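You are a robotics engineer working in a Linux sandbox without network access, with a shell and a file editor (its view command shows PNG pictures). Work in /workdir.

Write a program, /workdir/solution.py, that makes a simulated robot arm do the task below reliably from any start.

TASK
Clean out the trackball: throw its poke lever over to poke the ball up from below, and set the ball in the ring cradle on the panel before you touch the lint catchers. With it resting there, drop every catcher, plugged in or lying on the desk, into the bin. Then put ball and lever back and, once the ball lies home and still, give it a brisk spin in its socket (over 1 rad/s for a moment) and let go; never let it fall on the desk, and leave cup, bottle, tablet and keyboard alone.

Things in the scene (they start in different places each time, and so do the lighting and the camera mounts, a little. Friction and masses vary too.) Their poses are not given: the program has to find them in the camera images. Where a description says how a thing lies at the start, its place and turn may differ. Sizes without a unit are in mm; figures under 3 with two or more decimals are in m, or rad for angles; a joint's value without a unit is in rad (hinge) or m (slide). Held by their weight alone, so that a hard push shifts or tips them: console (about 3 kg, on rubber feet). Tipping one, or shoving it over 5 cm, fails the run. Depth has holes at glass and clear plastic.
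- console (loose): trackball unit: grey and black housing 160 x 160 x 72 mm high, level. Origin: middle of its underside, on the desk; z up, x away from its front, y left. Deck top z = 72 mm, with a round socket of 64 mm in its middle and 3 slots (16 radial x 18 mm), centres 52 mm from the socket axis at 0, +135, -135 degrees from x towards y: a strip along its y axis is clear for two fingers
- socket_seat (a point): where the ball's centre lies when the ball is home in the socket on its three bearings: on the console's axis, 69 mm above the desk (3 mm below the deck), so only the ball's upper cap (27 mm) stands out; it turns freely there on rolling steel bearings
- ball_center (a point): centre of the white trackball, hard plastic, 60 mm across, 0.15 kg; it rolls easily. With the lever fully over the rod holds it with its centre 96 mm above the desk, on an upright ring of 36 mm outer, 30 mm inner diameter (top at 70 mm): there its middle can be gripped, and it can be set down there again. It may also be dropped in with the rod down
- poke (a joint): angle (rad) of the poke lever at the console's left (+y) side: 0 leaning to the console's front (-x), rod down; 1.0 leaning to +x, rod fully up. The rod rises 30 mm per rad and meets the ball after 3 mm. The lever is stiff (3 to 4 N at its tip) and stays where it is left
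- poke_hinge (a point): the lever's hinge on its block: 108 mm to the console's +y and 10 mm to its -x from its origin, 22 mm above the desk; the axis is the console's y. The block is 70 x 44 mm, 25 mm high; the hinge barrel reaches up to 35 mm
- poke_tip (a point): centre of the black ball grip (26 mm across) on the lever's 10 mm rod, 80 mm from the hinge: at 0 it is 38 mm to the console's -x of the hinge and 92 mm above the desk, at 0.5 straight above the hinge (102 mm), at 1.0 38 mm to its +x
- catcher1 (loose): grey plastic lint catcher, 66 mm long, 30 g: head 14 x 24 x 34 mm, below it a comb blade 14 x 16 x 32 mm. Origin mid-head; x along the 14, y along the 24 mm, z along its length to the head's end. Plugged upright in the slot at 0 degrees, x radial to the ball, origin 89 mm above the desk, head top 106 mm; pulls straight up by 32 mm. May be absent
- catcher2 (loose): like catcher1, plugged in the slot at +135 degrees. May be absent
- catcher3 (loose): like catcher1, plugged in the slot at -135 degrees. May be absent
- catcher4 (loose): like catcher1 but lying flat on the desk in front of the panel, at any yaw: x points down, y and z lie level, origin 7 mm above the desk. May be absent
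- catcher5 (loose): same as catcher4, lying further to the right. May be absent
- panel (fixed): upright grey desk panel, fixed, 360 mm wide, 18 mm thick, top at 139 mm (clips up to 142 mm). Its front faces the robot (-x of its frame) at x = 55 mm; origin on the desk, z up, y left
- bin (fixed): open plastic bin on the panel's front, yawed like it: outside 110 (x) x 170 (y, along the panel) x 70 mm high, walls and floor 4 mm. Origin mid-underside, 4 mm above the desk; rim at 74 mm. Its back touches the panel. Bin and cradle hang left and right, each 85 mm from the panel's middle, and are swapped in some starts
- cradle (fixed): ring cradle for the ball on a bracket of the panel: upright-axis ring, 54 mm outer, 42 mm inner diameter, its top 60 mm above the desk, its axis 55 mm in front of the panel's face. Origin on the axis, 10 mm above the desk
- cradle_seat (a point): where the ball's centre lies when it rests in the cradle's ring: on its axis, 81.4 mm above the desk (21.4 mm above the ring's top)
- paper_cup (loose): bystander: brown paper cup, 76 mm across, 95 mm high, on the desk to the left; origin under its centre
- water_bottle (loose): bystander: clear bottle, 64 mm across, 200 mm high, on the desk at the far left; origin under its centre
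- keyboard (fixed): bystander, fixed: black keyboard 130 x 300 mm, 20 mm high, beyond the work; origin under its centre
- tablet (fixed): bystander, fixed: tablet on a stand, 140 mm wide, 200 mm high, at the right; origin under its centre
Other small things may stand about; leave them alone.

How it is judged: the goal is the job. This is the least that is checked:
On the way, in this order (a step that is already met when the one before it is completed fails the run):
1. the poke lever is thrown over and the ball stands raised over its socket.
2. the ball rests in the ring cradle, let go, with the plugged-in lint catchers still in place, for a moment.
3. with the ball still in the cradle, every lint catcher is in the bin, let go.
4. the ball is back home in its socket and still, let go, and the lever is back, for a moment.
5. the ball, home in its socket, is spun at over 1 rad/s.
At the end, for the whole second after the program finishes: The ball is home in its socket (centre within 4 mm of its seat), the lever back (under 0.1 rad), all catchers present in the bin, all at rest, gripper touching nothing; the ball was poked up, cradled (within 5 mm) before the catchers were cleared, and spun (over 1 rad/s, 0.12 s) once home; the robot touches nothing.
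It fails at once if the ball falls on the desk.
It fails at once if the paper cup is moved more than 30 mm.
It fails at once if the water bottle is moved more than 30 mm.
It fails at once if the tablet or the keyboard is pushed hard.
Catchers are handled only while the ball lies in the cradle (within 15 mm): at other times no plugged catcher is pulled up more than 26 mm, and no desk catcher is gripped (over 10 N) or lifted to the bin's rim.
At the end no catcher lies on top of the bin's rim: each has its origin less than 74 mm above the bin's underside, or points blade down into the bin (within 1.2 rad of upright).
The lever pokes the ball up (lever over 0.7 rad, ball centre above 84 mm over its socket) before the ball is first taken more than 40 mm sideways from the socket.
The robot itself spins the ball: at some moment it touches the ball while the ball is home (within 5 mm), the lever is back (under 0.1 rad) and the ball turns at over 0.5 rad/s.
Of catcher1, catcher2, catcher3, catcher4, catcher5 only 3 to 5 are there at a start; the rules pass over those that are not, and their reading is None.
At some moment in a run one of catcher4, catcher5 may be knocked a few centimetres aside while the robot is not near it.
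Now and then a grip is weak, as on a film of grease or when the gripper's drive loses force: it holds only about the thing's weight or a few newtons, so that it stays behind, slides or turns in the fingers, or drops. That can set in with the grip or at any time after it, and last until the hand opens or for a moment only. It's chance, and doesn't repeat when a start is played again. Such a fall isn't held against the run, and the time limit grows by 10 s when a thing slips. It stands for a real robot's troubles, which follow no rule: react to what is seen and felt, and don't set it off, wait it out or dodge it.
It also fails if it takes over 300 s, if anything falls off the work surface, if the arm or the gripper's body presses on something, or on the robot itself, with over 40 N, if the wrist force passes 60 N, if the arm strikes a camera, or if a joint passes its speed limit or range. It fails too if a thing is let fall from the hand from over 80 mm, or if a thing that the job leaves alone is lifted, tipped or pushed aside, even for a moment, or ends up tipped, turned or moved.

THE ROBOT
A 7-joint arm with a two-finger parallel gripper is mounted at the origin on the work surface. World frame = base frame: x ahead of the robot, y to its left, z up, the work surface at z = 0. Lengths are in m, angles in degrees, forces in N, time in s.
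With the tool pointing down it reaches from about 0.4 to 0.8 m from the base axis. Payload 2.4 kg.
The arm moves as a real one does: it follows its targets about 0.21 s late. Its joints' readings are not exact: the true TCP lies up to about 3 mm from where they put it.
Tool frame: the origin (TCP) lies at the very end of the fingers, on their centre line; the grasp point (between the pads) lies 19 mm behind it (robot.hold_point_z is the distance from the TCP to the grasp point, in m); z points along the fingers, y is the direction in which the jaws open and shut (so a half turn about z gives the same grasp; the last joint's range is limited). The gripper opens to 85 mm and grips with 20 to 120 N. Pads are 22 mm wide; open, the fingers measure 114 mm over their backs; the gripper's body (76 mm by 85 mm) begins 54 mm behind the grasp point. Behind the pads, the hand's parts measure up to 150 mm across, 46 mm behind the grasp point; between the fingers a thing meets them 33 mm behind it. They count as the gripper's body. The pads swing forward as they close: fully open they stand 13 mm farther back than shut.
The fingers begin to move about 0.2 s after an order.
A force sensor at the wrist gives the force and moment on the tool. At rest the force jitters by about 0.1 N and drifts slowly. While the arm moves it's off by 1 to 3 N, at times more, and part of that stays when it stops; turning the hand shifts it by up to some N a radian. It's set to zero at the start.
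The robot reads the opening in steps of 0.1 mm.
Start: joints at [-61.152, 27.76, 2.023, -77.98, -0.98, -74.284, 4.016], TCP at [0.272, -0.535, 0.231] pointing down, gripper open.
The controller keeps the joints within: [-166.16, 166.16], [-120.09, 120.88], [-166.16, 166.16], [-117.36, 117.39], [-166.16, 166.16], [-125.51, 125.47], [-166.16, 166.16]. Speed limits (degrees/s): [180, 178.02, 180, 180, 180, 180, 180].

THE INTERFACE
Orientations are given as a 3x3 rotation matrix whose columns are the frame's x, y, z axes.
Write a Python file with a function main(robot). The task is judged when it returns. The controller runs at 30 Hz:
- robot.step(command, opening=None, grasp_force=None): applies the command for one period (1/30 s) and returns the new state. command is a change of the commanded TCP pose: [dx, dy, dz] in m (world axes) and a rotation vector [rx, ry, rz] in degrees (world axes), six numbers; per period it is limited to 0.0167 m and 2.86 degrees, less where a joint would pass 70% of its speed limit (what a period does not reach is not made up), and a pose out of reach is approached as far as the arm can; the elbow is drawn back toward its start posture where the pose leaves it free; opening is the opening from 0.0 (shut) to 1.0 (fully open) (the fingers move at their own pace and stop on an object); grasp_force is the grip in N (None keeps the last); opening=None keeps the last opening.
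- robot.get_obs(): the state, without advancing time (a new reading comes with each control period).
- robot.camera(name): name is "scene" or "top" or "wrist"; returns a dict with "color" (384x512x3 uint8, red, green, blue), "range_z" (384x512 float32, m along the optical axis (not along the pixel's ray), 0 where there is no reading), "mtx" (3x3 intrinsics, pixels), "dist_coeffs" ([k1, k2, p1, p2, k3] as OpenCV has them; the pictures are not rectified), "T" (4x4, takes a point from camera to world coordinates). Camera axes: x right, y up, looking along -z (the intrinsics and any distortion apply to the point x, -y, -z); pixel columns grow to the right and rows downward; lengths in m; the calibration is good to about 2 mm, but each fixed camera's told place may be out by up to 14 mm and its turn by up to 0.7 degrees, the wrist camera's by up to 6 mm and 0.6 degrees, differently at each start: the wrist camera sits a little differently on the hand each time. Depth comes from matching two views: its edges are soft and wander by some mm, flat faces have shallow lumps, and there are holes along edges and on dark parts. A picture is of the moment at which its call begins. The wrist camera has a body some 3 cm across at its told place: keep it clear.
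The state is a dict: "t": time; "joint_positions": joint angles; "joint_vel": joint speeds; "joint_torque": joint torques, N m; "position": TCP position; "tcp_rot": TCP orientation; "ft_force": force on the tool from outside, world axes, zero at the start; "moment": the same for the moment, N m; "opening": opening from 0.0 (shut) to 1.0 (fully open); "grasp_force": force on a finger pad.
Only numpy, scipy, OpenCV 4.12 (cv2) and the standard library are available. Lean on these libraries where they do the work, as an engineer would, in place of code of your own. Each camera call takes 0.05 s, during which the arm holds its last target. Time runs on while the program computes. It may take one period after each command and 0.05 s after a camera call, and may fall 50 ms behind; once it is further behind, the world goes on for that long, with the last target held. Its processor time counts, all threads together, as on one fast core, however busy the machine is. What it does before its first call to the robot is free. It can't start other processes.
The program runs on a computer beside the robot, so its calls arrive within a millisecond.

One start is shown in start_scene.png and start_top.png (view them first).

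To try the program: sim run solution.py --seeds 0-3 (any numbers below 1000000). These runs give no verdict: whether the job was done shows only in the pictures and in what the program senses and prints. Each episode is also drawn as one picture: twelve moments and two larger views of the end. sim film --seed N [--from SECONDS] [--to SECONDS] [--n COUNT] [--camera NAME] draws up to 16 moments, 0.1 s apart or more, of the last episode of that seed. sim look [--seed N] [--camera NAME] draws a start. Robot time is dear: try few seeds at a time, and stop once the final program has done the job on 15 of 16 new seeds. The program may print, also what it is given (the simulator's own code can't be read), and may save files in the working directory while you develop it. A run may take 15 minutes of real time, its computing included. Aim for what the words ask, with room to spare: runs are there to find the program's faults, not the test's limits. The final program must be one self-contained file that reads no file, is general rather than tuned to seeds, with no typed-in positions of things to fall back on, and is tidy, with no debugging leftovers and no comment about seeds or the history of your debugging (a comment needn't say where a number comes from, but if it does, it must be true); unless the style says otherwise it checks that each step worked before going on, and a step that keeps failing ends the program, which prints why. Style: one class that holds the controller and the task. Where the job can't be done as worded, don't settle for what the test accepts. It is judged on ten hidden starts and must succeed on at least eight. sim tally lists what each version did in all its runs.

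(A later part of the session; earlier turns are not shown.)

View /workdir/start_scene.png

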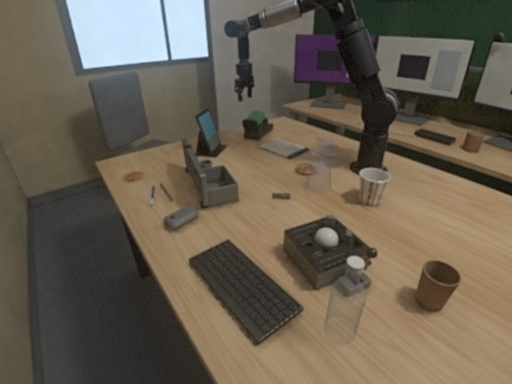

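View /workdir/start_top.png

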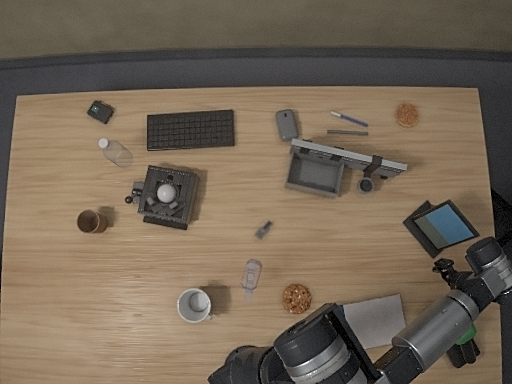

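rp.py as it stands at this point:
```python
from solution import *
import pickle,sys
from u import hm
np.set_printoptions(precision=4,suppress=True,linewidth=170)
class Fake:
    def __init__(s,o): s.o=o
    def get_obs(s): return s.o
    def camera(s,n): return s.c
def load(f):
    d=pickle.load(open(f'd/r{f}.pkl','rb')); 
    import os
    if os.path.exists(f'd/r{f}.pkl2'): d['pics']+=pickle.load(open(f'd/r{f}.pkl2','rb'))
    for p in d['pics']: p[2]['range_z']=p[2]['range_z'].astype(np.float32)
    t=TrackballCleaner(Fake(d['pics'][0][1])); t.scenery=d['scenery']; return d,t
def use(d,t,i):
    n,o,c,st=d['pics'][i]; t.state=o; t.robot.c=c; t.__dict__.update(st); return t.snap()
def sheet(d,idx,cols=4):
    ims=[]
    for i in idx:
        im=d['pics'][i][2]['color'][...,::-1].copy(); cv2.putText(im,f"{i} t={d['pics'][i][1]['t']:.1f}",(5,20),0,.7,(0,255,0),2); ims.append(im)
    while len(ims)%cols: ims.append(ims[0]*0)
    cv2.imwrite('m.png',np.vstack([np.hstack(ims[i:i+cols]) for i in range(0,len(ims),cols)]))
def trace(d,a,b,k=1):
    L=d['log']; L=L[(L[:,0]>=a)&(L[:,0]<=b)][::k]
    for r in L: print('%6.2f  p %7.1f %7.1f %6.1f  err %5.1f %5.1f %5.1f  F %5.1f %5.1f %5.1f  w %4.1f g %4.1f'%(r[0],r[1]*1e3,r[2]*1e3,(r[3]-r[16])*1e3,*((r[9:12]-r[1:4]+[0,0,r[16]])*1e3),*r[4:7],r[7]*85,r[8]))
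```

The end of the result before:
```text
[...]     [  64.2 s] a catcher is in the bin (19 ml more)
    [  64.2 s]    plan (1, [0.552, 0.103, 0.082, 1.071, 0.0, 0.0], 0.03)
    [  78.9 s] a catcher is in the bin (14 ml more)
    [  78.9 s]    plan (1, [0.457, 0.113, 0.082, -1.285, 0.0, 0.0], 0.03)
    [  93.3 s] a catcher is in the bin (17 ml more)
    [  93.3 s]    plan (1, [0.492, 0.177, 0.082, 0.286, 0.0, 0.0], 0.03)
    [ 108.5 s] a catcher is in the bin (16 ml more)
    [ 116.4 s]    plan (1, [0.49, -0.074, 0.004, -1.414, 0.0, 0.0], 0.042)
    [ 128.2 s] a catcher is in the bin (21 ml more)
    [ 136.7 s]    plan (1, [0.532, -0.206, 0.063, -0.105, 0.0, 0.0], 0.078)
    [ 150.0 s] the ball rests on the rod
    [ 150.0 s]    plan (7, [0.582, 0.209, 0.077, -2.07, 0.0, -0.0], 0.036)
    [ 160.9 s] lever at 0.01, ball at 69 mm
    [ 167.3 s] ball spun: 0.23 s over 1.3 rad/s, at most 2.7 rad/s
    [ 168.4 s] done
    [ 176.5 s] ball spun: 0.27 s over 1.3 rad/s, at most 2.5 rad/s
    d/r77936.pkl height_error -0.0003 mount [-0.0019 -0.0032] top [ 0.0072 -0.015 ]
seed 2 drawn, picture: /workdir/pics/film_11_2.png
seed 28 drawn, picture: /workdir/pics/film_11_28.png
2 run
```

```bash
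cd /workdir; cat > pk.py <<'E'
from rp import *
from scipy.signal import find_peaks
for f in sys.argv[1:]:
    d,t=load(f); L=d['log']; F=np.linalg.norm(L[:,4:7],axis=1)
    print(f,[(float(round(L[i,0],1)),L[i,4:7].round(0).tolist()) for i in find_peaks(F,height=8,distance=40)[0]]); print('  joints',L[:,17:].min(0).round(),L[:,17:].max(0).round())
E
python3 pk.py 39354 77936; python3 -c "
from rp import *
rows=[]
for f in (39354,77936):
    d,t=load(f); n=len(d['pics']); P=d['pics'][-19:]
    def ball(i):
        use(d,t,i); c=d['pics'][i][2]; W=t.unproject('wrist',c)[0]; g=c['color'].astype(np.float32).mean(2)
        m=(g>120)&(t.distance(W,t.console)<.03)&(W[...,2]>.072); yy,xx=np.nonzero(ndimage.binary_fill_holes(t.blobs(m,100)[0])); return g,(xx.mean(),yy.mean())
    G=[ball(i) for i in range(n-19,n)]
    ref=cv2.getRectSubPix(G[-1][0],(140,140),G[-1][1]); out=[]
    for g,c in G:
        a=cv2.getRectSubPix(g,(140,140),c); w=np.eye(2,3,dtype=np.float32); _,w=cv2.findTransformECC(ref,a,w,cv2.MOTION_AFFINE); a=cv2.warpAffine(a,w,(140,140),flags=cv2.INTER_LINEAR|cv2.WARP_INVERSE_MAP); out.append(a)
    ref=np.mean(out[-4:],0); mk=np.hypot(*(np.indices((140,140))-70))<36
    D=[cv2.GaussianBlur(a-ref,(0,0),1.2)-cv2.GaussianBlur(a-ref,(0,0),7) for a in out]
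    print([(round(p[1]['t'],1),round(float(x[mk].std()),2)) for p,x in zip(P,D)])
    rows.append(np.hstack([cv2.resize(np.clip(128+50*x,0,255).astype(np.uint8),(200,200)) for x in D[1:11]]))
d,t=load(39354); sheet(d,[15,16,17,18,19,20,21,22]); cv2.imwrite('m.png',np.vstack([cv2.imread('m.png')[:,:2000],cv2.cvtColor(np.vstack(rows),cv2.COLOR_GRAY2BGR)]))
"
```

View /workdir/m.png

```text
39354 [(73.6, [-0.0, 1.0, 14.0]), (88.7, [-3.0, 3.0, 17.0])]
  joints [ -61.    2.  -15. -114.  -10.  -78.  -76.] [ 32.  45.  24. -68.  17. -36. 145.]
77936 [(55.9, [-0.0, 3.0, 15.0]), (121.5, [-3.0, 2.0, 17.0]), (140.2, [-1.0, 2.0, 8.0])]
  joints [ -61.    6.  -13. -113.   -7.  -78.  -66.] [ 36.  45.  20. -66.   8. -36. 147.]
[(182.4, 0.72), (182.6, 0.69), (182.7, 0.69), (189.1, 5.17), (189.4, 0.65), (189.8, 0.39), (190.1, 0.21), (190.4, 0.26), (190.8, 0.31), (191.2, 0.29), (191.5, 0.32), (191.8, 0.24), (192.2, 0.24), (192.6, 0.23), (192.9, 0.24), (193.2, 0.21), (193.6, 0.14), (193.9, 0.15), (194.3, 0.15)]
[(170.4, 0.69), (170.6, 0.69), (170.7, 0.7), (177.0, 0.73), (177.4, 0.49), (177.7, 0.28), (178.1, 0.16), (178.4, 0.23), (178.8, 0.24), (179.1, 0.27), (179.5, 0.16), (179.8, 0.18), (180.2, 0.2), (180.5, 0.21), (180.9, 0.22), (181.2, 0.12), (181.6, 0.11), (181.9, 0.12), (182.3, 0.11)]
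```

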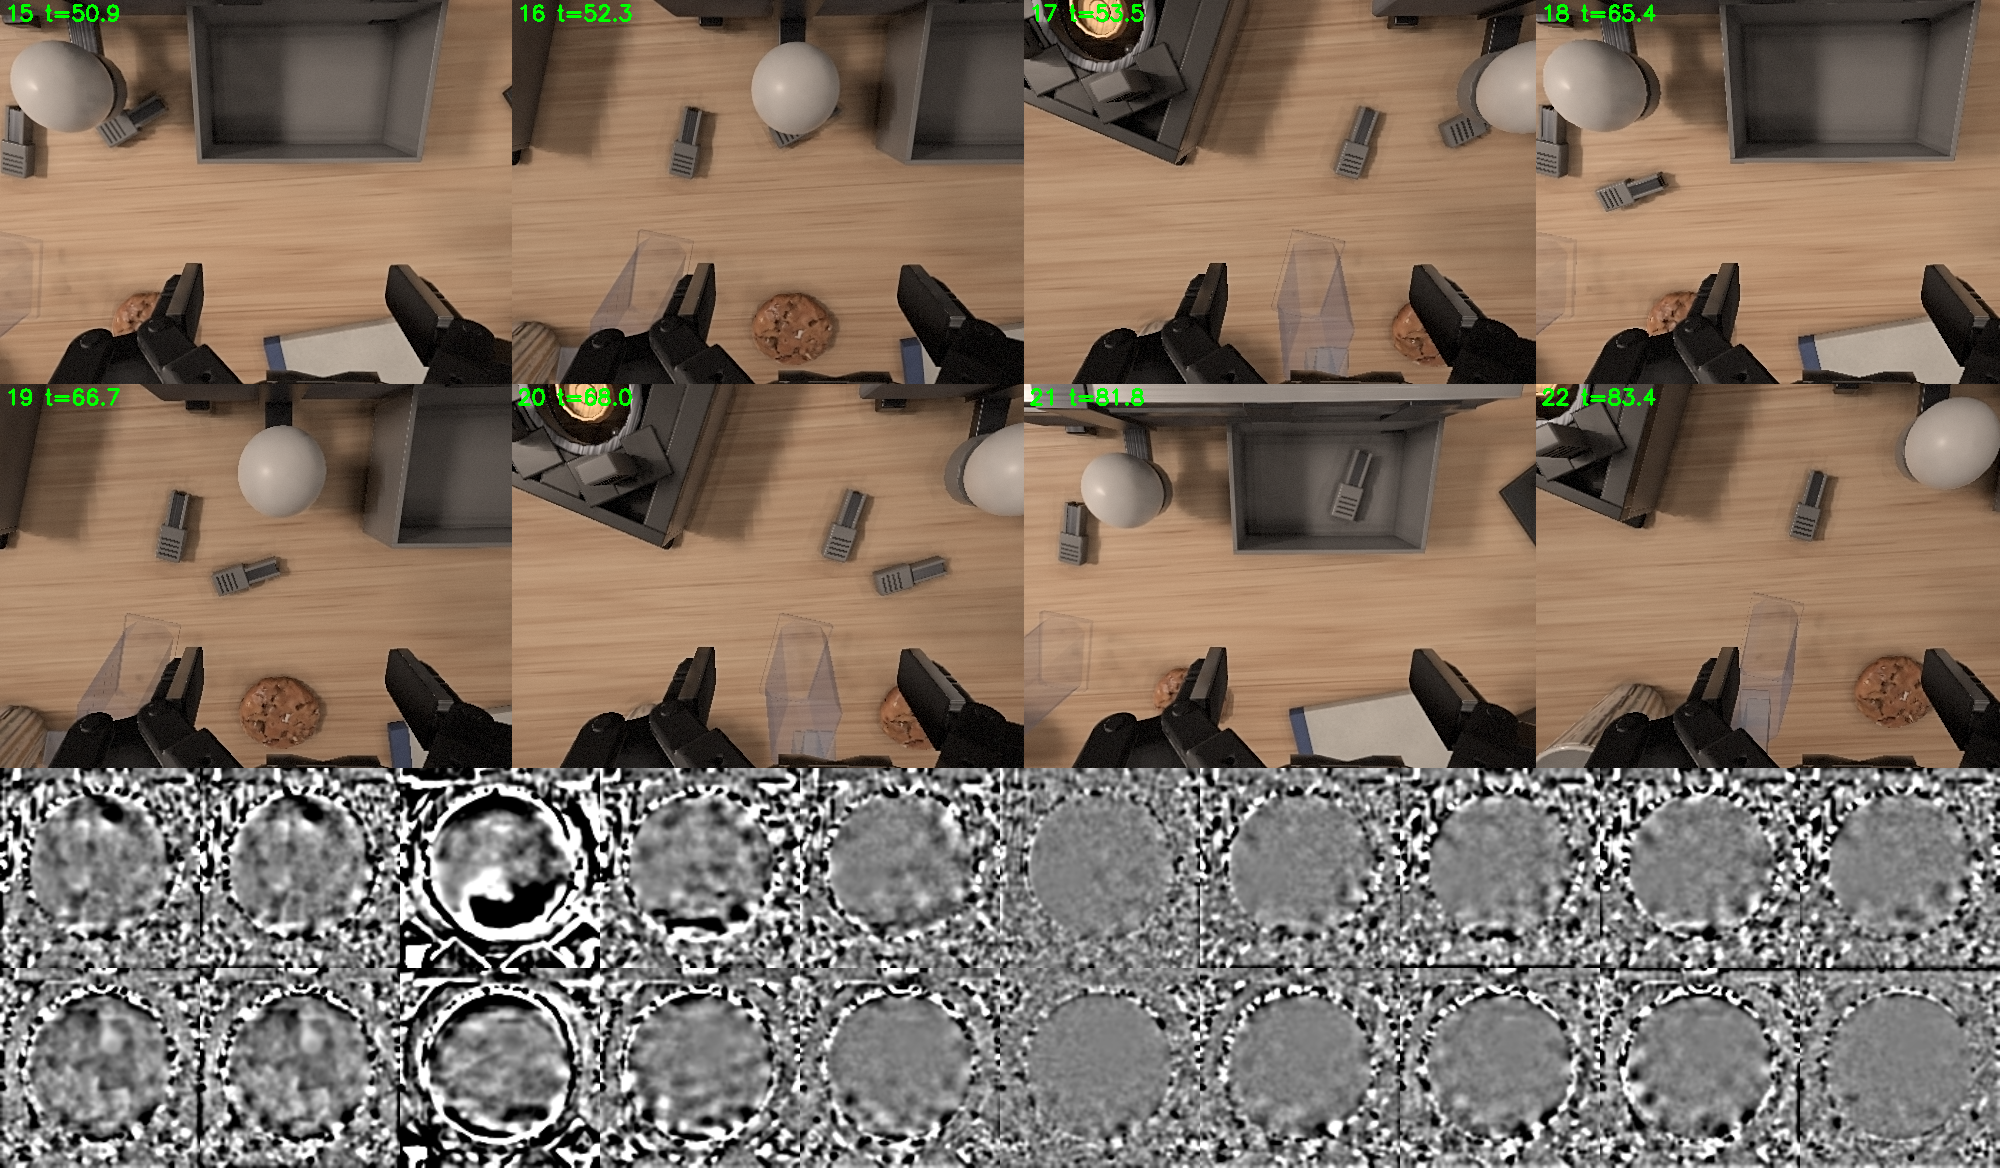

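```bash
cd /workdir; sed -n 1,560p solution.py
```

```bash
cd /workdir; sed -n 560,900p solution.py
```

```bash
cd /workdir; sed -n '900,$p' solution.py
```

```text
"""Clean out the trackball: poke the ball up, cradle it, bin the lint catchers, put it all back, spin it.

Lengths are in m and angles in rad, and heights count from the desk.
A pose is [x, y, z, yaw, lean_x, lean_y]: the TCP, the heading of the tool's x axis (the camera's
side) and a level rotation vector that leans the tool away from straight down.
A frame is [x, y, yaw] on the desk.
"""
import functools
import itertools

import cv2
import numpy as np
from scipy import ndimage
from scipy.optimize import least_squares
from scipy.spatial.transform import Rotation
from scipy.stats import theilslopes

# Robot
PERIOD = 1 / 30
FULL_OPENING = 0.085
SHOULDER_Z, UPPER_ARM, FOREARM, HAND_LENGTH = 0.268, 0.440, 0.407, 0.314   # fitted to the joint readings
WRIST_REACH = (0.450, 0.820)         # usable distance from shoulder to wrist
WRIST_BEND, WRIST_TWIST = np.radians([18, 115]), np.radians(147)
TURN_SPEED = np.radians(75)
FAST, CARRY, SLOW, CREEP = 0.28, 0.13, 0.04, 0.008
CRASH_FORCE = 18.0
GRIP_FORCE = 30.0
TRAVEL_FLOOR = 0.14                  # the TCP crosses the desk no lower than this
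LEAST_CLEARANCE = 0.0025
TRIES = 4

# Console
BALL_RADIUS = 0.030
BALL_HOME_Z, BALL_RAISED_Z, BALL_CRADLED_Z = 0.069, 0.096, 0.0814
BALL_DEPTH = 0.018                   # a held ball's centre lies this far behind the TCP
DECK_HALF, DECK_Z = 0.080, 0.072
PALM_REST = (0.011, 0.076, 0.013)    # half depth, half width and height of the ledge at its front
SLOT_RADIUS, SLOT_ANGLES = 0.052, np.radians([0, -135, 135])
PLUG_TOP_Z, PLUG_BOTTOM_Z = 0.106, 0.040
HINGE = np.array([-0.010, 0.108, 0.022])
LEVER_LENGTH, KNOB_RADIUS = 0.080, 0.013

# Panel; its frame's y axis runs through the middles of bin and cradle
PANEL_FACE, PANEL_THICKNESS, PANEL_HALF, PANEL_Z = 0.055, 0.018, 0.180, 0.142
HANG_Y = 0.085
BIN_HALF, BIN_WALL, BIN_FLOOR_Z, BIN_RIM_Z = np.array([0.055, 0.085]), 0.004, 0.008, 0.074
RING_INNER, RING_OUTER, RING_Z = 0.021, 0.027, 0.060
UNDER_CRADLE_Z = 0.033               # a catcher can lie in the gap below the ring

# Clear things
BOTTLE_RADIUS, BOTTLE_Z = 0.032, 0.200
GLASS_Z = 0.24                       # other glass is taken to be no taller than this

# Height map
CELL = 0.003
MAP_CORNER, MAP_SHAPE = np.array([0.12, -0.75]), (300, 500)


class TrackballCleaner:
    """The arm's controller, its perception, and the steps of the job."""

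    def __init__(self, robot):
        cv2.setNumThreads(1)
        self.robot = robot
        self.state = robot.get_obs()
        self.height_error = 0.0              # TCP height as read, less the true one
        self.mount_error = np.zeros(2)       # the wrist camera's true place, less the told one
        heading = self.state["tcp_rot"][:, 0]
        self.pose = self.make_pose(self.state["position"], np.arctan2(heading[1], heading[0]))
        self.gap = FULL_OPENING
        self.rays = {}
        self.cells = MAP_CORNER + CELL * np.moveaxis(np.indices(MAP_SHAPE), 0, -1)
        self.scenery = np.zeros(MAP_SHAPE)   # heights of the things that are left alone
        self.top_error = np.zeros(2)         # shift that brings the top camera onto the wrist camera
        self.console = self.panel = None
        self.bin_side = 1
        self.ball = None                     # its centre; None while it is in the hand or lost
        self.lever = 0.0
        self.plugs = []                      # frames of the catchers that are still plugged in
        self.bin_content = np.zeros(MAP_SHAPE)
        self.search_places = []              # where to look for loose catchers

    # ------------------------------------------------------------------ geometry

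    @staticmethod
    def turn(angle):
        return np.array([[np.cos(angle), -np.sin(angle)], [np.sin(angle), np.cos(angle)]])

    def to_world(self, frame, xy):
        return np.asarray(xy)[..., :2] @ self.turn(frame[2]).T + frame[:2]

    def to_local(self, frame, xy):
        return (np.asarray(xy)[..., :2] - frame[:2]) @ self.turn(frame[2])

    @staticmethod
    def wrap(angle, period=2 * np.pi):
        return (angle + period / 2) % period - period / 2

    @staticmethod
    def distance(points, xy):
        """Level distance."""
        return np.linalg.norm(np.asarray(points)[..., :2] - np.asarray(xy)[:2], axis=-1)

    def make_pose(self, position, yaw, lean=(0.0, 0.0)):
        """A pose with its yaw brought within half a turn of the arm's heading."""
        heading = np.arctan2(position[1], position[0])
        return np.array([*position, heading + self.wrap(yaw - heading), *lean])

    @staticmethod
    def orientation(pose):
        return Rotation.from_rotvec([pose[4], pose[5], 0]) * Rotation.from_euler("xz", [np.pi, pose[3]])

    @staticmethod
    def at_height(pose, z):
        return np.array([pose[0], pose[1], z, *pose[3:]])

    def reachable(self, pose):
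        """Whether the joints stay well inside their ranges, with the elbow straight above the arm."""
        hand = self.orientation(pose)
        wrist = pose[:3] - hand.apply([0, 0, HAND_LENGTH]) - [0, 0, SHOULDER_Z]
        span = np.linalg.norm(wrist)
        if not WRIST_REACH[0] < span < WRIST_REACH[1]:
            return False
        pitch = np.arccos(wrist[2] / span) + np.arccos((span ** 2 + FOREARM ** 2 - UPPER_ARM ** 2) / (2 * span * FOREARM))
        forearm = Rotation.from_euler("ZY", [np.arctan2(wrist[1], wrist[0]), pitch])
        last = (forearm.inv() * hand).as_matrix()[2]
        bend, twist = np.arccos(np.clip(last[2], -1, 1)), np.arctan2(-last[1], last[0])
        return WRIST_BEND[0] < bend < WRIST_BEND[1] and abs(twist) < WRIST_TWIST

    def knob_centre(self, angle):
        local = HINGE + LEVER_LENGTH * np.array([np.sin(angle - 0.5), 0, np.cos(angle - 0.5)])
        return np.array([*self.to_world(self.console, local), local[2]])

    @property
    def bin_frame(self):
        return np.array([*self.to_world(self.panel, [0, self.bin_side * HANG_Y]), self.panel[2]])

    @property
    def cradle_seat(self):
        return np.array([*self.to_world(self.panel, [0, -self.bin_side * HANG_Y]), BALL_CRADLED_Z])

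    @property
    def bin_volume(self):
        return np.clip(self.bin_content - BIN_FLOOR_Z, 0, None).sum() * CELL ** 2

    def socket_point(self, z):
        return np.array([*self.console[:2], z])

    def ball_is_at(self, place, tolerance=0.004):
        return self.ball is not None and np.linalg.norm(self.ball - place) < tolerance

    # ------------------------------------------------------------------ controller

    @property
    def tcp(self):
        return self.state["position"] - [0, 0, self.height_error]

    @property
    def width(self):
        return self.state["opening"] * FULL_OPENING

    def report(self, text):
        print(f"[{self.state['t']:6.1f} s] {text}")

    def step(self, pose):
        spin = (self.orientation(pose) * self.orientation(self.pose).inv()).as_rotvec(degrees=True)
        self.state = self.robot.step([*(pose[:3] - self.pose[:3]), *spin],
                                     opening=self.gap / FULL_OPENING, grasp_force=GRIP_FORCE)
        self.pose = np.array(pose)

    def wait(self, seconds):
        """Hold the target; returns the mean wrist force over that time."""
        forces = []
        for _ in range(max(1, round(seconds / PERIOD))):
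            self.step(self.pose)
            forces.append(self.state["ft_force"])
        return np.mean(forces, axis=0)

    def settle(self):
        """Hold until the arm has caught up with its target."""
        self.wait(0.2)
        for _ in range(30):
            place, rotation = self.tcp, self.state["tcp_rot"]
            self.step(self.pose)
            if (np.linalg.norm(self.tcp - place) < 0.006 * PERIOD
                    and np.abs(self.state["tcp_rot"] - rotation).max() < 0.02 * PERIOD):
                break

    def halt(self):
        """Take back the part of the target that the arm has not reached yet."""
        goal = np.array([*self.tcp, *self.pose[3:]])
        for pose in np.linspace(self.pose, goal, 2 + int(np.linalg.norm(goal - self.pose) / 0.012))[1:]:
            self.step(pose)

    def move(self, path, speed=FAST, touch=None, stop=None):
        """Move in straight lines to a pose, or through several; returns whether the end was reached.

        The move ends early when the wrist force changes by `touch` or when `stop()` is true.
        """
        path, force = np.vstack([self.pose, path]), self.state["ft_force"]
        legs = np.diff(path, axis=0)
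        times = np.cumsum(np.maximum(np.linalg.norm(legs[:, :3], axis=1) / speed,
                                     np.linalg.norm(legs[:, 3:], axis=1) / TURN_SPEED) + 1e-6)
        ticks = np.linspace(0, times[-1], 1 + int(np.ceil(times[-1] / PERIOD)))[1:]
        poses = np.column_stack([np.interp(ticks, np.r_[0, times], column) for column in path.T])
        ramp = np.hanning(12 if speed > SLOW else 5)[1:-1]
        steps = np.diff(poses, axis=0, prepend=path[:1])
        poses = path[0] + np.column_stack([np.convolve(column, ramp / ramp.sum()) for column in steps.T]).cumsum(0)
        for pose in [*poses, *[path[-1]] * (5 if touch else 0)]:
            self.step(pose)
            push = np.linalg.norm(self.state["ft_force"] - force)
            if (touch and push > touch) or (stop and stop()):
                self.halt()
                return False
            if push > CRASH_FORCE and np.linalg.norm(self.state["ft_force"]) > np.linalg.norm(force):
                self.halt()
                raise RuntimeError(f"the hand ran into something at {self.tcp.round(3)}")
        return True

    def move_z(self, z, speed=FAST, touch=None, stop=None):
        return self.move(self.at_height(self.pose, z), speed, touch, stop)

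    def lower(self, z, near=0.02, touch=6.0):
        """Go straight down to z, feeling for a touch over the last `near`; False on a touch."""
        if self.pose[2] > z + near:
            self.move_z(z + near, FAST * 0.7)
            self.wait(0.15)
        return self.move_z(z, SLOW * 0.7, touch)

    def travel(self, goal, load=None, speed=FAST, stop=None):
        """Rise, then cross over everything on the way to a point at or above the goal."""
        z = self.safe_height(goal, load)
        if self.pose[2] < z - 0.002 and not self.move_z(z, speed, stop=stop):
            return False
        if not self.move(self.at_height(goal, max(z, goal[2])), speed, stop=stop):
            return False
        self.settle()
        self.make_up_lag()
        return True

    def make_up_lag(self):
        """Repeat the part of a move that the controller dropped because a joint was too slow."""
        for _ in range(3):
            short = self.pose[:3] - self.tcp
            turn = (self.orientation(self.pose) * Rotation.from_matrix(self.state["tcp_rot"]).inv()).as_rotvec()
            if np.linalg.norm(short) < 0.004 and np.linalg.norm(turn) < 0.012:
                return
            for _ in range(30):
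                self.state = self.robot.step([*short / 30, *np.degrees(turn) / 30])
            self.settle()
        raise RuntimeError(f"the arm can't reach {self.pose[:3].round(3)}")

    def set_gap(self, gap):
        """Drive the fingers and wait until they stand still."""
        self.gap = min(gap, FULL_OPENING)
        self.wait(0.25)
        for _ in range(30):
            before = self.width
            self.wait(2 * PERIOD)
            if abs(self.width - before) < 0.0003:
                break

    def grip(self, least, most):
        """Shut the fingers; returns whether they hold something of the expected width firmly."""
        self.set_gap(0.0)
        self.wait(0.1)
        held = least < self.width < most and self.state["grasp_force"] > GRIP_FORCE / 3
        if not held:
            self.report(f"poor grip: {self.width * 1000:.0f} mm, {self.state['grasp_force']:.0f} N")
        return held

    # ------------------------------------------------------------------ keeping clear

    @staticmethod
    @functools.cache
    def hand_points(gap, spacing, load=None):
        """Points on boxes that enclose hand, camera and load (half width, hang), in the tool frame."""
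        half, links = gap / 2, max(gap / 2 + 0.033, 0.064)
        tip = -0.013 * (gap / FULL_OPENING) ** 2.5
        boxes = [(-0.011, 0.011, half, half + 0.014, tip - 0.038, tip),
                 (-0.011, 0.011, -half - 0.014, -half, tip - 0.038, tip),
                 (-0.015, 0.015, -half - 0.022, half + 0.022, tip - 0.048, tip - 0.038),
                 (-0.014, 0.014, -half - 0.033, half + 0.033, -0.075, tip - 0.048),
                 (-0.014, 0.014, -links, links, -0.115, -0.072),
                 (-0.020, 0.020, -half - 0.012, half + 0.012, -0.073, tip - 0.050),
                 (-0.020, 0.020, -0.043, 0.043, -0.085, -0.073),
                 (-0.025, 0.025, -0.043, 0.043, -0.091, -0.085),
                 (-0.031, 0.031, -0.043, 0.043, -0.097, -0.091),
                 (-0.038, 0.038, -0.043, 0.043, -0.160, -0.097),
                 (-0.048, 0.048, -0.048, 0.048, -0.250, -0.160),
                 (0.038, 0.102, -0.040, 0.030, -0.160, -0.122)]
        if load:
            boxes.append((-load[0], load[0], -load[0], load[0], 0.0, load[1]))
        points = []
        for box in boxes:
            axes = [np.linspace(a, b, 2 + int((b - a) / spacing)) for a, b in zip(box[::2], box[1::2])]
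            grid = np.stack(np.meshgrid(*axes, indexing="ij"), axis=-1)
            shell = np.ones(grid.shape[:3], bool)
            shell[1:-1, 1:-1, :-1] = False
            points.append(grid[shell])
        return np.vstack(points)

    @staticmethod
    def cell_of(points):
        index = np.rint((np.nan_to_num(points[..., :2]) - MAP_CORNER) / CELL).astype(int)
        return tuple(np.clip(index[..., axis], 0, MAP_SHAPE[axis] - 1) for axis in (0, 1))

    def rasterize(self, points):
        heights = np.zeros(MAP_SHAPE)
        np.maximum.at(heights, self.cell_of(points), points[:, 2])
        return heights

    @staticmethod
    def widen(heights, margin):
        size = 2 * round(margin / CELL) + 1
        return cv2.dilate(heights, cv2.getStructuringElement(cv2.MORPH_ELLIPSE, (size, size)))

    def work_heights(self, overhangs=True):
        """Height map of console, lever, ball, plugged catchers, panel, bin and cradle."""
        heights = np.zeros(MAP_SHAPE)

        def box(frame, centre, half, z):
            inside = (np.abs(self.to_local(frame, self.cells) - centre) <= np.add(half, CELL / 2)).all(-1)
            heights[inside] = np.maximum(heights[inside], z)

        def disc(centre, radius, z):
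            inside = self.distance(self.cells, centre) <= radius + CELL / 2
            heights[inside] = np.maximum(heights[inside], z)

        box(self.bin_frame, (0, 0), BIN_HALF, BIN_RIM_Z)
        heights[(np.abs(self.to_local(self.bin_frame, self.cells))
                 < BIN_HALF - BIN_WALL - CELL / 2).all(-1)] = BIN_FLOOR_Z
        box(self.panel, (PANEL_FACE + PANEL_THICKNESS / 2, 0), (PANEL_THICKNESS / 2 + 0.003, PANEL_HALF), PANEL_Z)
        box(self.console, (0, 0), (DECK_HALF, DECK_HALF), DECK_Z)
        box(self.console, (-DECK_HALF - PALM_REST[0], 0), PALM_REST[:2], PALM_REST[2])
        box(self.console, HINGE[:2], (0.035, 0.028), 0.035)
        for plug in self.plugs:
            box(plug, (0, 0), (0.007, 0.012), PLUG_TOP_Z)
        if not overhangs:
            return heights
        box(self.panel, (0.040, -self.bin_side * HANG_Y), (0.020, 0.015), RING_Z)
        disc(self.cradle_seat, RING_OUTER, RING_Z)
        knob = self.knob_centre(self.lever)
        disc(knob, KNOB_RADIUS, knob[2] + KNOB_RADIUS)
        box(self.console, (self.to_local(self.console, knob) + HINGE[:2]) / 2, (0.020, 0.006), knob[2] - 0.010)
        if self.ball is not None:
            squared = (BALL_RADIUS + CELL / 2) ** 2 - self.distance(self.cells, self.ball) ** 2
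            heights[squared > 0] = np.maximum(heights[squared > 0], self.ball[2] + np.sqrt(squared[squared > 0]))
        return heights

    def obstacles(self):
        return np.maximum(self.work_heights(), self.scenery)

    def safe_height(self, goal, load):
        """The lowest TCP height at which hand and load pass over everything, and the arm is not folded up."""
        heights = self.widen(self.obstacles(), 0.012)
        hand = self.hand_points(round(max(self.gap, self.width), 3), 0.015, load)
        steps = 2 + int(self.distance(goal, self.pose) / 0.012 + abs(goal[3] - self.pose[3]) / 0.1)
        needed = TRAVEL_FLOOR
        for pose in np.linspace(self.pose, goal, steps):
            offsets = self.orientation(pose).apply(hand)
            needed = max(needed, np.max(heights[self.cell_of(offsets + pose[:3])] - offsets[:, 2]) + 0.015)
            back = self.orientation(pose).apply([0, 0, -HAND_LENGTH])
            lacking = (WRIST_REACH[0] + 0.012) ** 2 - np.sum((pose[:2] + back[:2]) ** 2)
            if lacking > 0:
                needed = max(needed, SHOULDER_Z + np.sqrt(lacking) - back[2])
        return needed

    def clearance_map(self, heights, centre):
        """The distance to the nearest obstacle on a grid around a place: (distances, the grid's corner)."""
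        window = tuple(slice(max(index - 75, 0), index + 75) for index in self.cell_of(centre))
        levels = CELL * np.arange(1, 90)
        under_cradle = self.distance(self.cells[window], self.cradle_seat) < BALL_RADIUS + CELL
        hollow = under_cradle[..., None] & (levels > 0.016) & (levels < UNDER_CRADLE_Z)
        distances = ndimage.distance_transform_edt((heights[window][..., None] < levels) | hollow, sampling=CELL)
        return distances, np.array([*self.cells[window][0, 0], CELL])

    def clearance(self, room, poses, gap, spacing):
        """How near the hand comes to anything on a clearance map."""
        hand = self.hand_points(round(gap, 3), spacing)
        points = np.vstack([self.orientation(pose).apply(hand) + pose[:3] for pose in poses])
        return ndimage.map_coordinates(room[0], ((points - room[1]) / CELL).T, order=1, mode="nearest").min()

    def choose(self, options, room):
        """The best of the options (poses, gap, cost), roomy first and then cheap: (poses, gap), or None.

        The hand comes straight down to the first of the poses and goes straight up from the last.
        """
        enough, best, best_score = 0.010, None, -np.inf
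        for poses, gap, cost in sorted(options, key=lambda option: option[2]):
            needed = max(LEAST_CLEARANCE, best_score + cost)
            if needed >= enough:
                break
            if self.clearance(room, poses, gap, 0.02) <= needed or not all(map(self.reachable, poses)):
                continue
            above = [self.at_height(pose, pose[2] + rise)
                     for pose in (poses[0], poses[-1]) for rise in (0.02, 0.045, 0.07)]
            worst = min(self.clearance(room, poses, gap, 0.005), self.clearance(room, above, gap, 0.008), enough)
            if worst > needed:
                best, best_score = (np.array(poses), gap), worst - cost
        return best

    # ------------------------------------------------------------------ pictures

    def unproject(self, name, picture):
        """Returns the picture's points and its camera's pose, both levelled on the desk."""
        depth = picture["range_z"]
        if name not in self.rays:
            pixels = np.moveaxis(np.indices(depth.shape)[::-1], 0, -1).astype(np.float32)
            flat = cv2.undistortPoints(pixels.reshape(-1, 1, 2), picture["mtx"], picture["dist_coeffs"])
            self.rays[name] = np.dstack([flat.reshape(*depth.shape, 2), np.ones(depth.shape)]) * [1, -1, -1]
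        local = self.rays[name] * np.where(depth > 0, depth, np.nan)[..., None]
        rotation, origin = picture["T"][:3, :3], picture["T"][:3, 3]
        sample = local[::5, ::5].reshape(-1, 3) @ rotation.T
        sample = sample[np.abs(sample[:, 2] + origin[2]) < 0.035]
        if len(sample) < 200:
            raise RuntimeError(f"the {name} camera does not see the desk")
        design = np.c_[sample[:, :2], np.ones(len(sample))]
        plane = least_squares(lambda k: design @ k - sample[:, 2], [0, 0, np.median(sample[:, 2])],
                              jac=lambda k: design, loss="cauchy", f_scale=0.003 * origin[2]).x
        rotation = Rotation.from_rotvec([-plane[1], plane[0], 0]).as_matrix() @ rotation
        origin = np.array([origin[0], origin[1], -plane[2]])
        if name == "wrist":
            origin[:2] += self.turn(self.pose[3]) @ self.mount_error
        return local @ rotation.T + origin, rotation, origin

    def snap(self):
        """A wrist picture: its colours, and the points of the faces that look upward (else NaN)."""
        picture = self.robot.camera("wrist")
        points, _, origin = self.unproject("wrist", picture)
        hand = ndimage.binary_dilation(points[..., 2] > self.tcp[2] - 0.003, iterations=6)
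        known = np.isfinite(points[..., 2])
        weight = cv2.blur(known.astype(float), (5, 5))
        smooth = cv2.blur(np.nan_to_num(points), (5, 5)) / np.maximum(weight, 1e-6)[..., None]
        normals = np.cross(*np.gradient(smooth, axis=(0, 1)))
        normals /= np.linalg.norm(normals, axis=-1, keepdims=True) + 1e-12
        sight = points - origin
        grazing = np.abs((normals * sight).sum(axis=-1)) < 0.35 * np.linalg.norm(sight, axis=-1)
        points[hand | grazing | (np.abs(normals[..., 2]) < 0.55)] = np.nan
        return picture["color"], points

    def look(self, xy, yaw, z, back=0.02):
        """Picture the place xy from a TCP that stands `back` before it, or less if that is near the base."""
        self.gap = FULL_OPENING
        back = np.clip(np.hypot(*xy[:2]) - 0.40, 0, back)
        self.travel(self.make_pose([*self.to_world([*xy[:2], yaw], [-back, 0]), z], yaw))
        lowest = max(z, self.safe_height(self.pose, None)) if self.pose[2] > z + 0.02 else self.pose[2]
        if self.pose[2] > lowest + 0.02:
            self.move_z(lowest)
            self.settle()
        return self.snap()

    @staticmethod
    def blobs(mask, least):
        """Masks of the connected regions with at least `least` pixels, the largest first."""
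        count, labels, stats, _ = cv2.connectedComponentsWithStats(mask.astype(np.uint8))
        areas = stats[:, cv2.CC_STAT_AREA]
        return [labels == i for i in sorted(range(1, count), key=lambda i: -areas[i]) if areas[i] >= least]

    @staticmethod
    def rectangle(points):
        """Frame, length and width of the smallest rectangle around points; x runs along its length."""
        centre, size, degrees = cv2.minAreaRect(points[:, :2].astype(np.float32))
        return np.array([*centre, np.radians(degrees + 90 * (size[1] > size[0]))]), max(size), min(size)

    @staticmethod
    def greyness(colour):
        """0 for a neutral grey, about 1 for the desk's wood."""
        colour = cv2.blur(colour, (3, 3)).astype(float)
        chroma = np.ptp(colour, axis=-1) / (colour.max(axis=-1) + 10)
        return chroma / np.percentile(chroma[::4, ::4], 75)

    # ------------------------------------------------------------------ finding things

    def fit_sphere(self, points, guess, radius, reach):
        """The centre of a sphere whose top is seen within `reach` of the guess, or None."""
        points = points.reshape(-1, 3)
        points = points[np.linalg.norm(points - guess, axis=1) < radius + reach]
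        if len(points) < 40:
            return None
        points = points[::1 + len(points) // 1200]
        seeds = points[::1 + len(points) // 250] - [0, 0, radius]
        offsets = points - seeds[:, None]
        votes = ((np.abs(np.linalg.norm(offsets, axis=-1) - radius) < 0.002) & (offsets[..., 2] > 0)).sum(axis=1)
        centre = seeds[votes.argmax()]
        for _ in range(2):
            cap = points[(self.distance(points, centre) < 0.8 * radius) & (points[:, 2] > centre[2])]
            if len(cap) < 25:
                return None
            fit = least_squares(lambda c: np.linalg.norm(cap - c, axis=1) - radius, centre,
                                loss="cauchy", f_scale=0.001)
            centre = fit.x
        round_enough = np.percentile(np.abs(fit.fun), 75) < 0.0014 and cap[:, :2].std(axis=0).min() > 0.15 * radius
        return centre if round_enough and np.linalg.norm(centre - guess) < reach else None

    def see_ball(self, view, guess, reach=0.04):
        colour, points = view
        white = (self.greyness(colour) < 0.7) & (colour.min(axis=-1) > 90)
        return self.fit_sphere(points[white], guess, BALL_RADIUS, reach)

    def see_console(self, points):
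        """Refine the console's frame from the outline of its deck."""
        near = (np.abs(self.to_local(self.console, points)) < DECK_HALF + 0.03).all(axis=-1)
        deck = near & (np.abs(points[..., 2] - DECK_Z) < 0.004)
        for blob in self.blobs(deck, 2000)[:1]:
            frame, length, width = self.rectangle(points[blob])
            if abs(length - 2 * DECK_HALF) < 0.008 and abs(width - 2 * DECK_HALF) < 0.008:
                frame[2] = self.console[2] + self.wrap(frame[2] - self.console[2], np.pi / 2)
                return frame
        return None

    def see_lever(self, points):
        guess = self.knob_centre(0.5)
        beside = np.abs(self.to_local(self.console, points)[..., 1] - HINGE[1]) < 0.020
        knob = self.fit_sphere(points[beside & (points[..., 2] > 0.085)], guess, KNOB_RADIUS, 0.05)
        if knob is None:
            return None
        return 0.5 + np.arcsin(np.clip((self.to_local(self.console, knob)[0] - HINGE[0]) / LEVER_LENGTH, -1, 1))

    def see_plugs(self, points):
        """Frames of the catchers that stand in their slots, x pointing away from the socket."""
        plugs = []
        for angle in SLOT_ANGLES:
            slot = np.array([*self.to_world(self.console, self.turn(angle) @ [SLOT_RADIUS, 0]),
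                             self.console[2] + angle])
            over = (np.abs(self.to_local(slot, points)) < [0.012, 0.017]).all(axis=-1)
            if np.count_nonzero(over & (points[..., 2] > PLUG_TOP_Z - 0.008)) > 40:
                plugs.append(slot)
        return plugs

    def sort_points(self, view):
        """Split a view into what may be a loose catcher (a mask, and its rise) and bare ground (a mask)."""
        colour, points = view
        cell = self.cell_of(points)
        low = points[..., 2] < 0.028
        rise = points[..., 2] - np.where(low, self.widen(self.work_heights(overhangs=False), 0.003)[cell],
                                         self.widen(self.work_heights(), 0.006)[cell])
        raised = self.rasterize(points[low & (rise > 0.004)]) > 0
        slabs = ndimage.binary_opening(ndimage.binary_closing(raised), np.ones((17, 17)))
        clutter = cv2.morphologyEx(self.scenery, cv2.MORPH_CLOSE, np.ones((21, 21))) + self.widen(slabs * 1.0, 0.015)
        binned = (np.abs(self.to_local(self.bin_frame, points)) < BIN_HALF).all(axis=-1) & (points[..., 2] < 0.082)
        depth = PANEL_FACE - self.to_local(self.panel, points)[..., 0]
        mask = ((depth > 0.012) & (depth < 0.36)) | (self.distance(points, self.console) < 0.2)
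        mask &= (self.distance(points, (0, 0)) > 0.3) & (clutter[cell] == 0) & ~binned
        mask &= (rise > 0.008) & (points[..., 2] < 0.145) & (self.greyness(colour) < 0.65)
        mask &= ndimage.binary_opening(ndimage.binary_closing(mask, iterations=2), iterations=2)
        return mask, rise, rise < 0.005

    def catcher_pieces(self, view):
        """The points of each patch in a view that is the size of a catcher or two, or a part of one."""
        points, (mask, rise, _) = view[1], self.sort_points(view)
        pieces = []
        for blob in self.blobs(ndimage.binary_closing(mask, iterations=2), 40):
            piece = points[blob & mask]
            frame, length, _ = self.rectangle(piece)
            area = len(np.unique(np.floor(piece[:, :2] / 0.002), axis=0)) * 0.002 ** 2
            height = np.median(rise[blob & mask])
            half_hidden = self.distance(frame, self.cradle_seat) < 0.06
            least = 0.00008 if half_hidden else 0.00015 if height > 0.04 else 0.0004
            stands_in_bin = length < 0.045 and (np.abs(self.to_local(self.bin_frame, frame)) < BIN_HALF).all()
```

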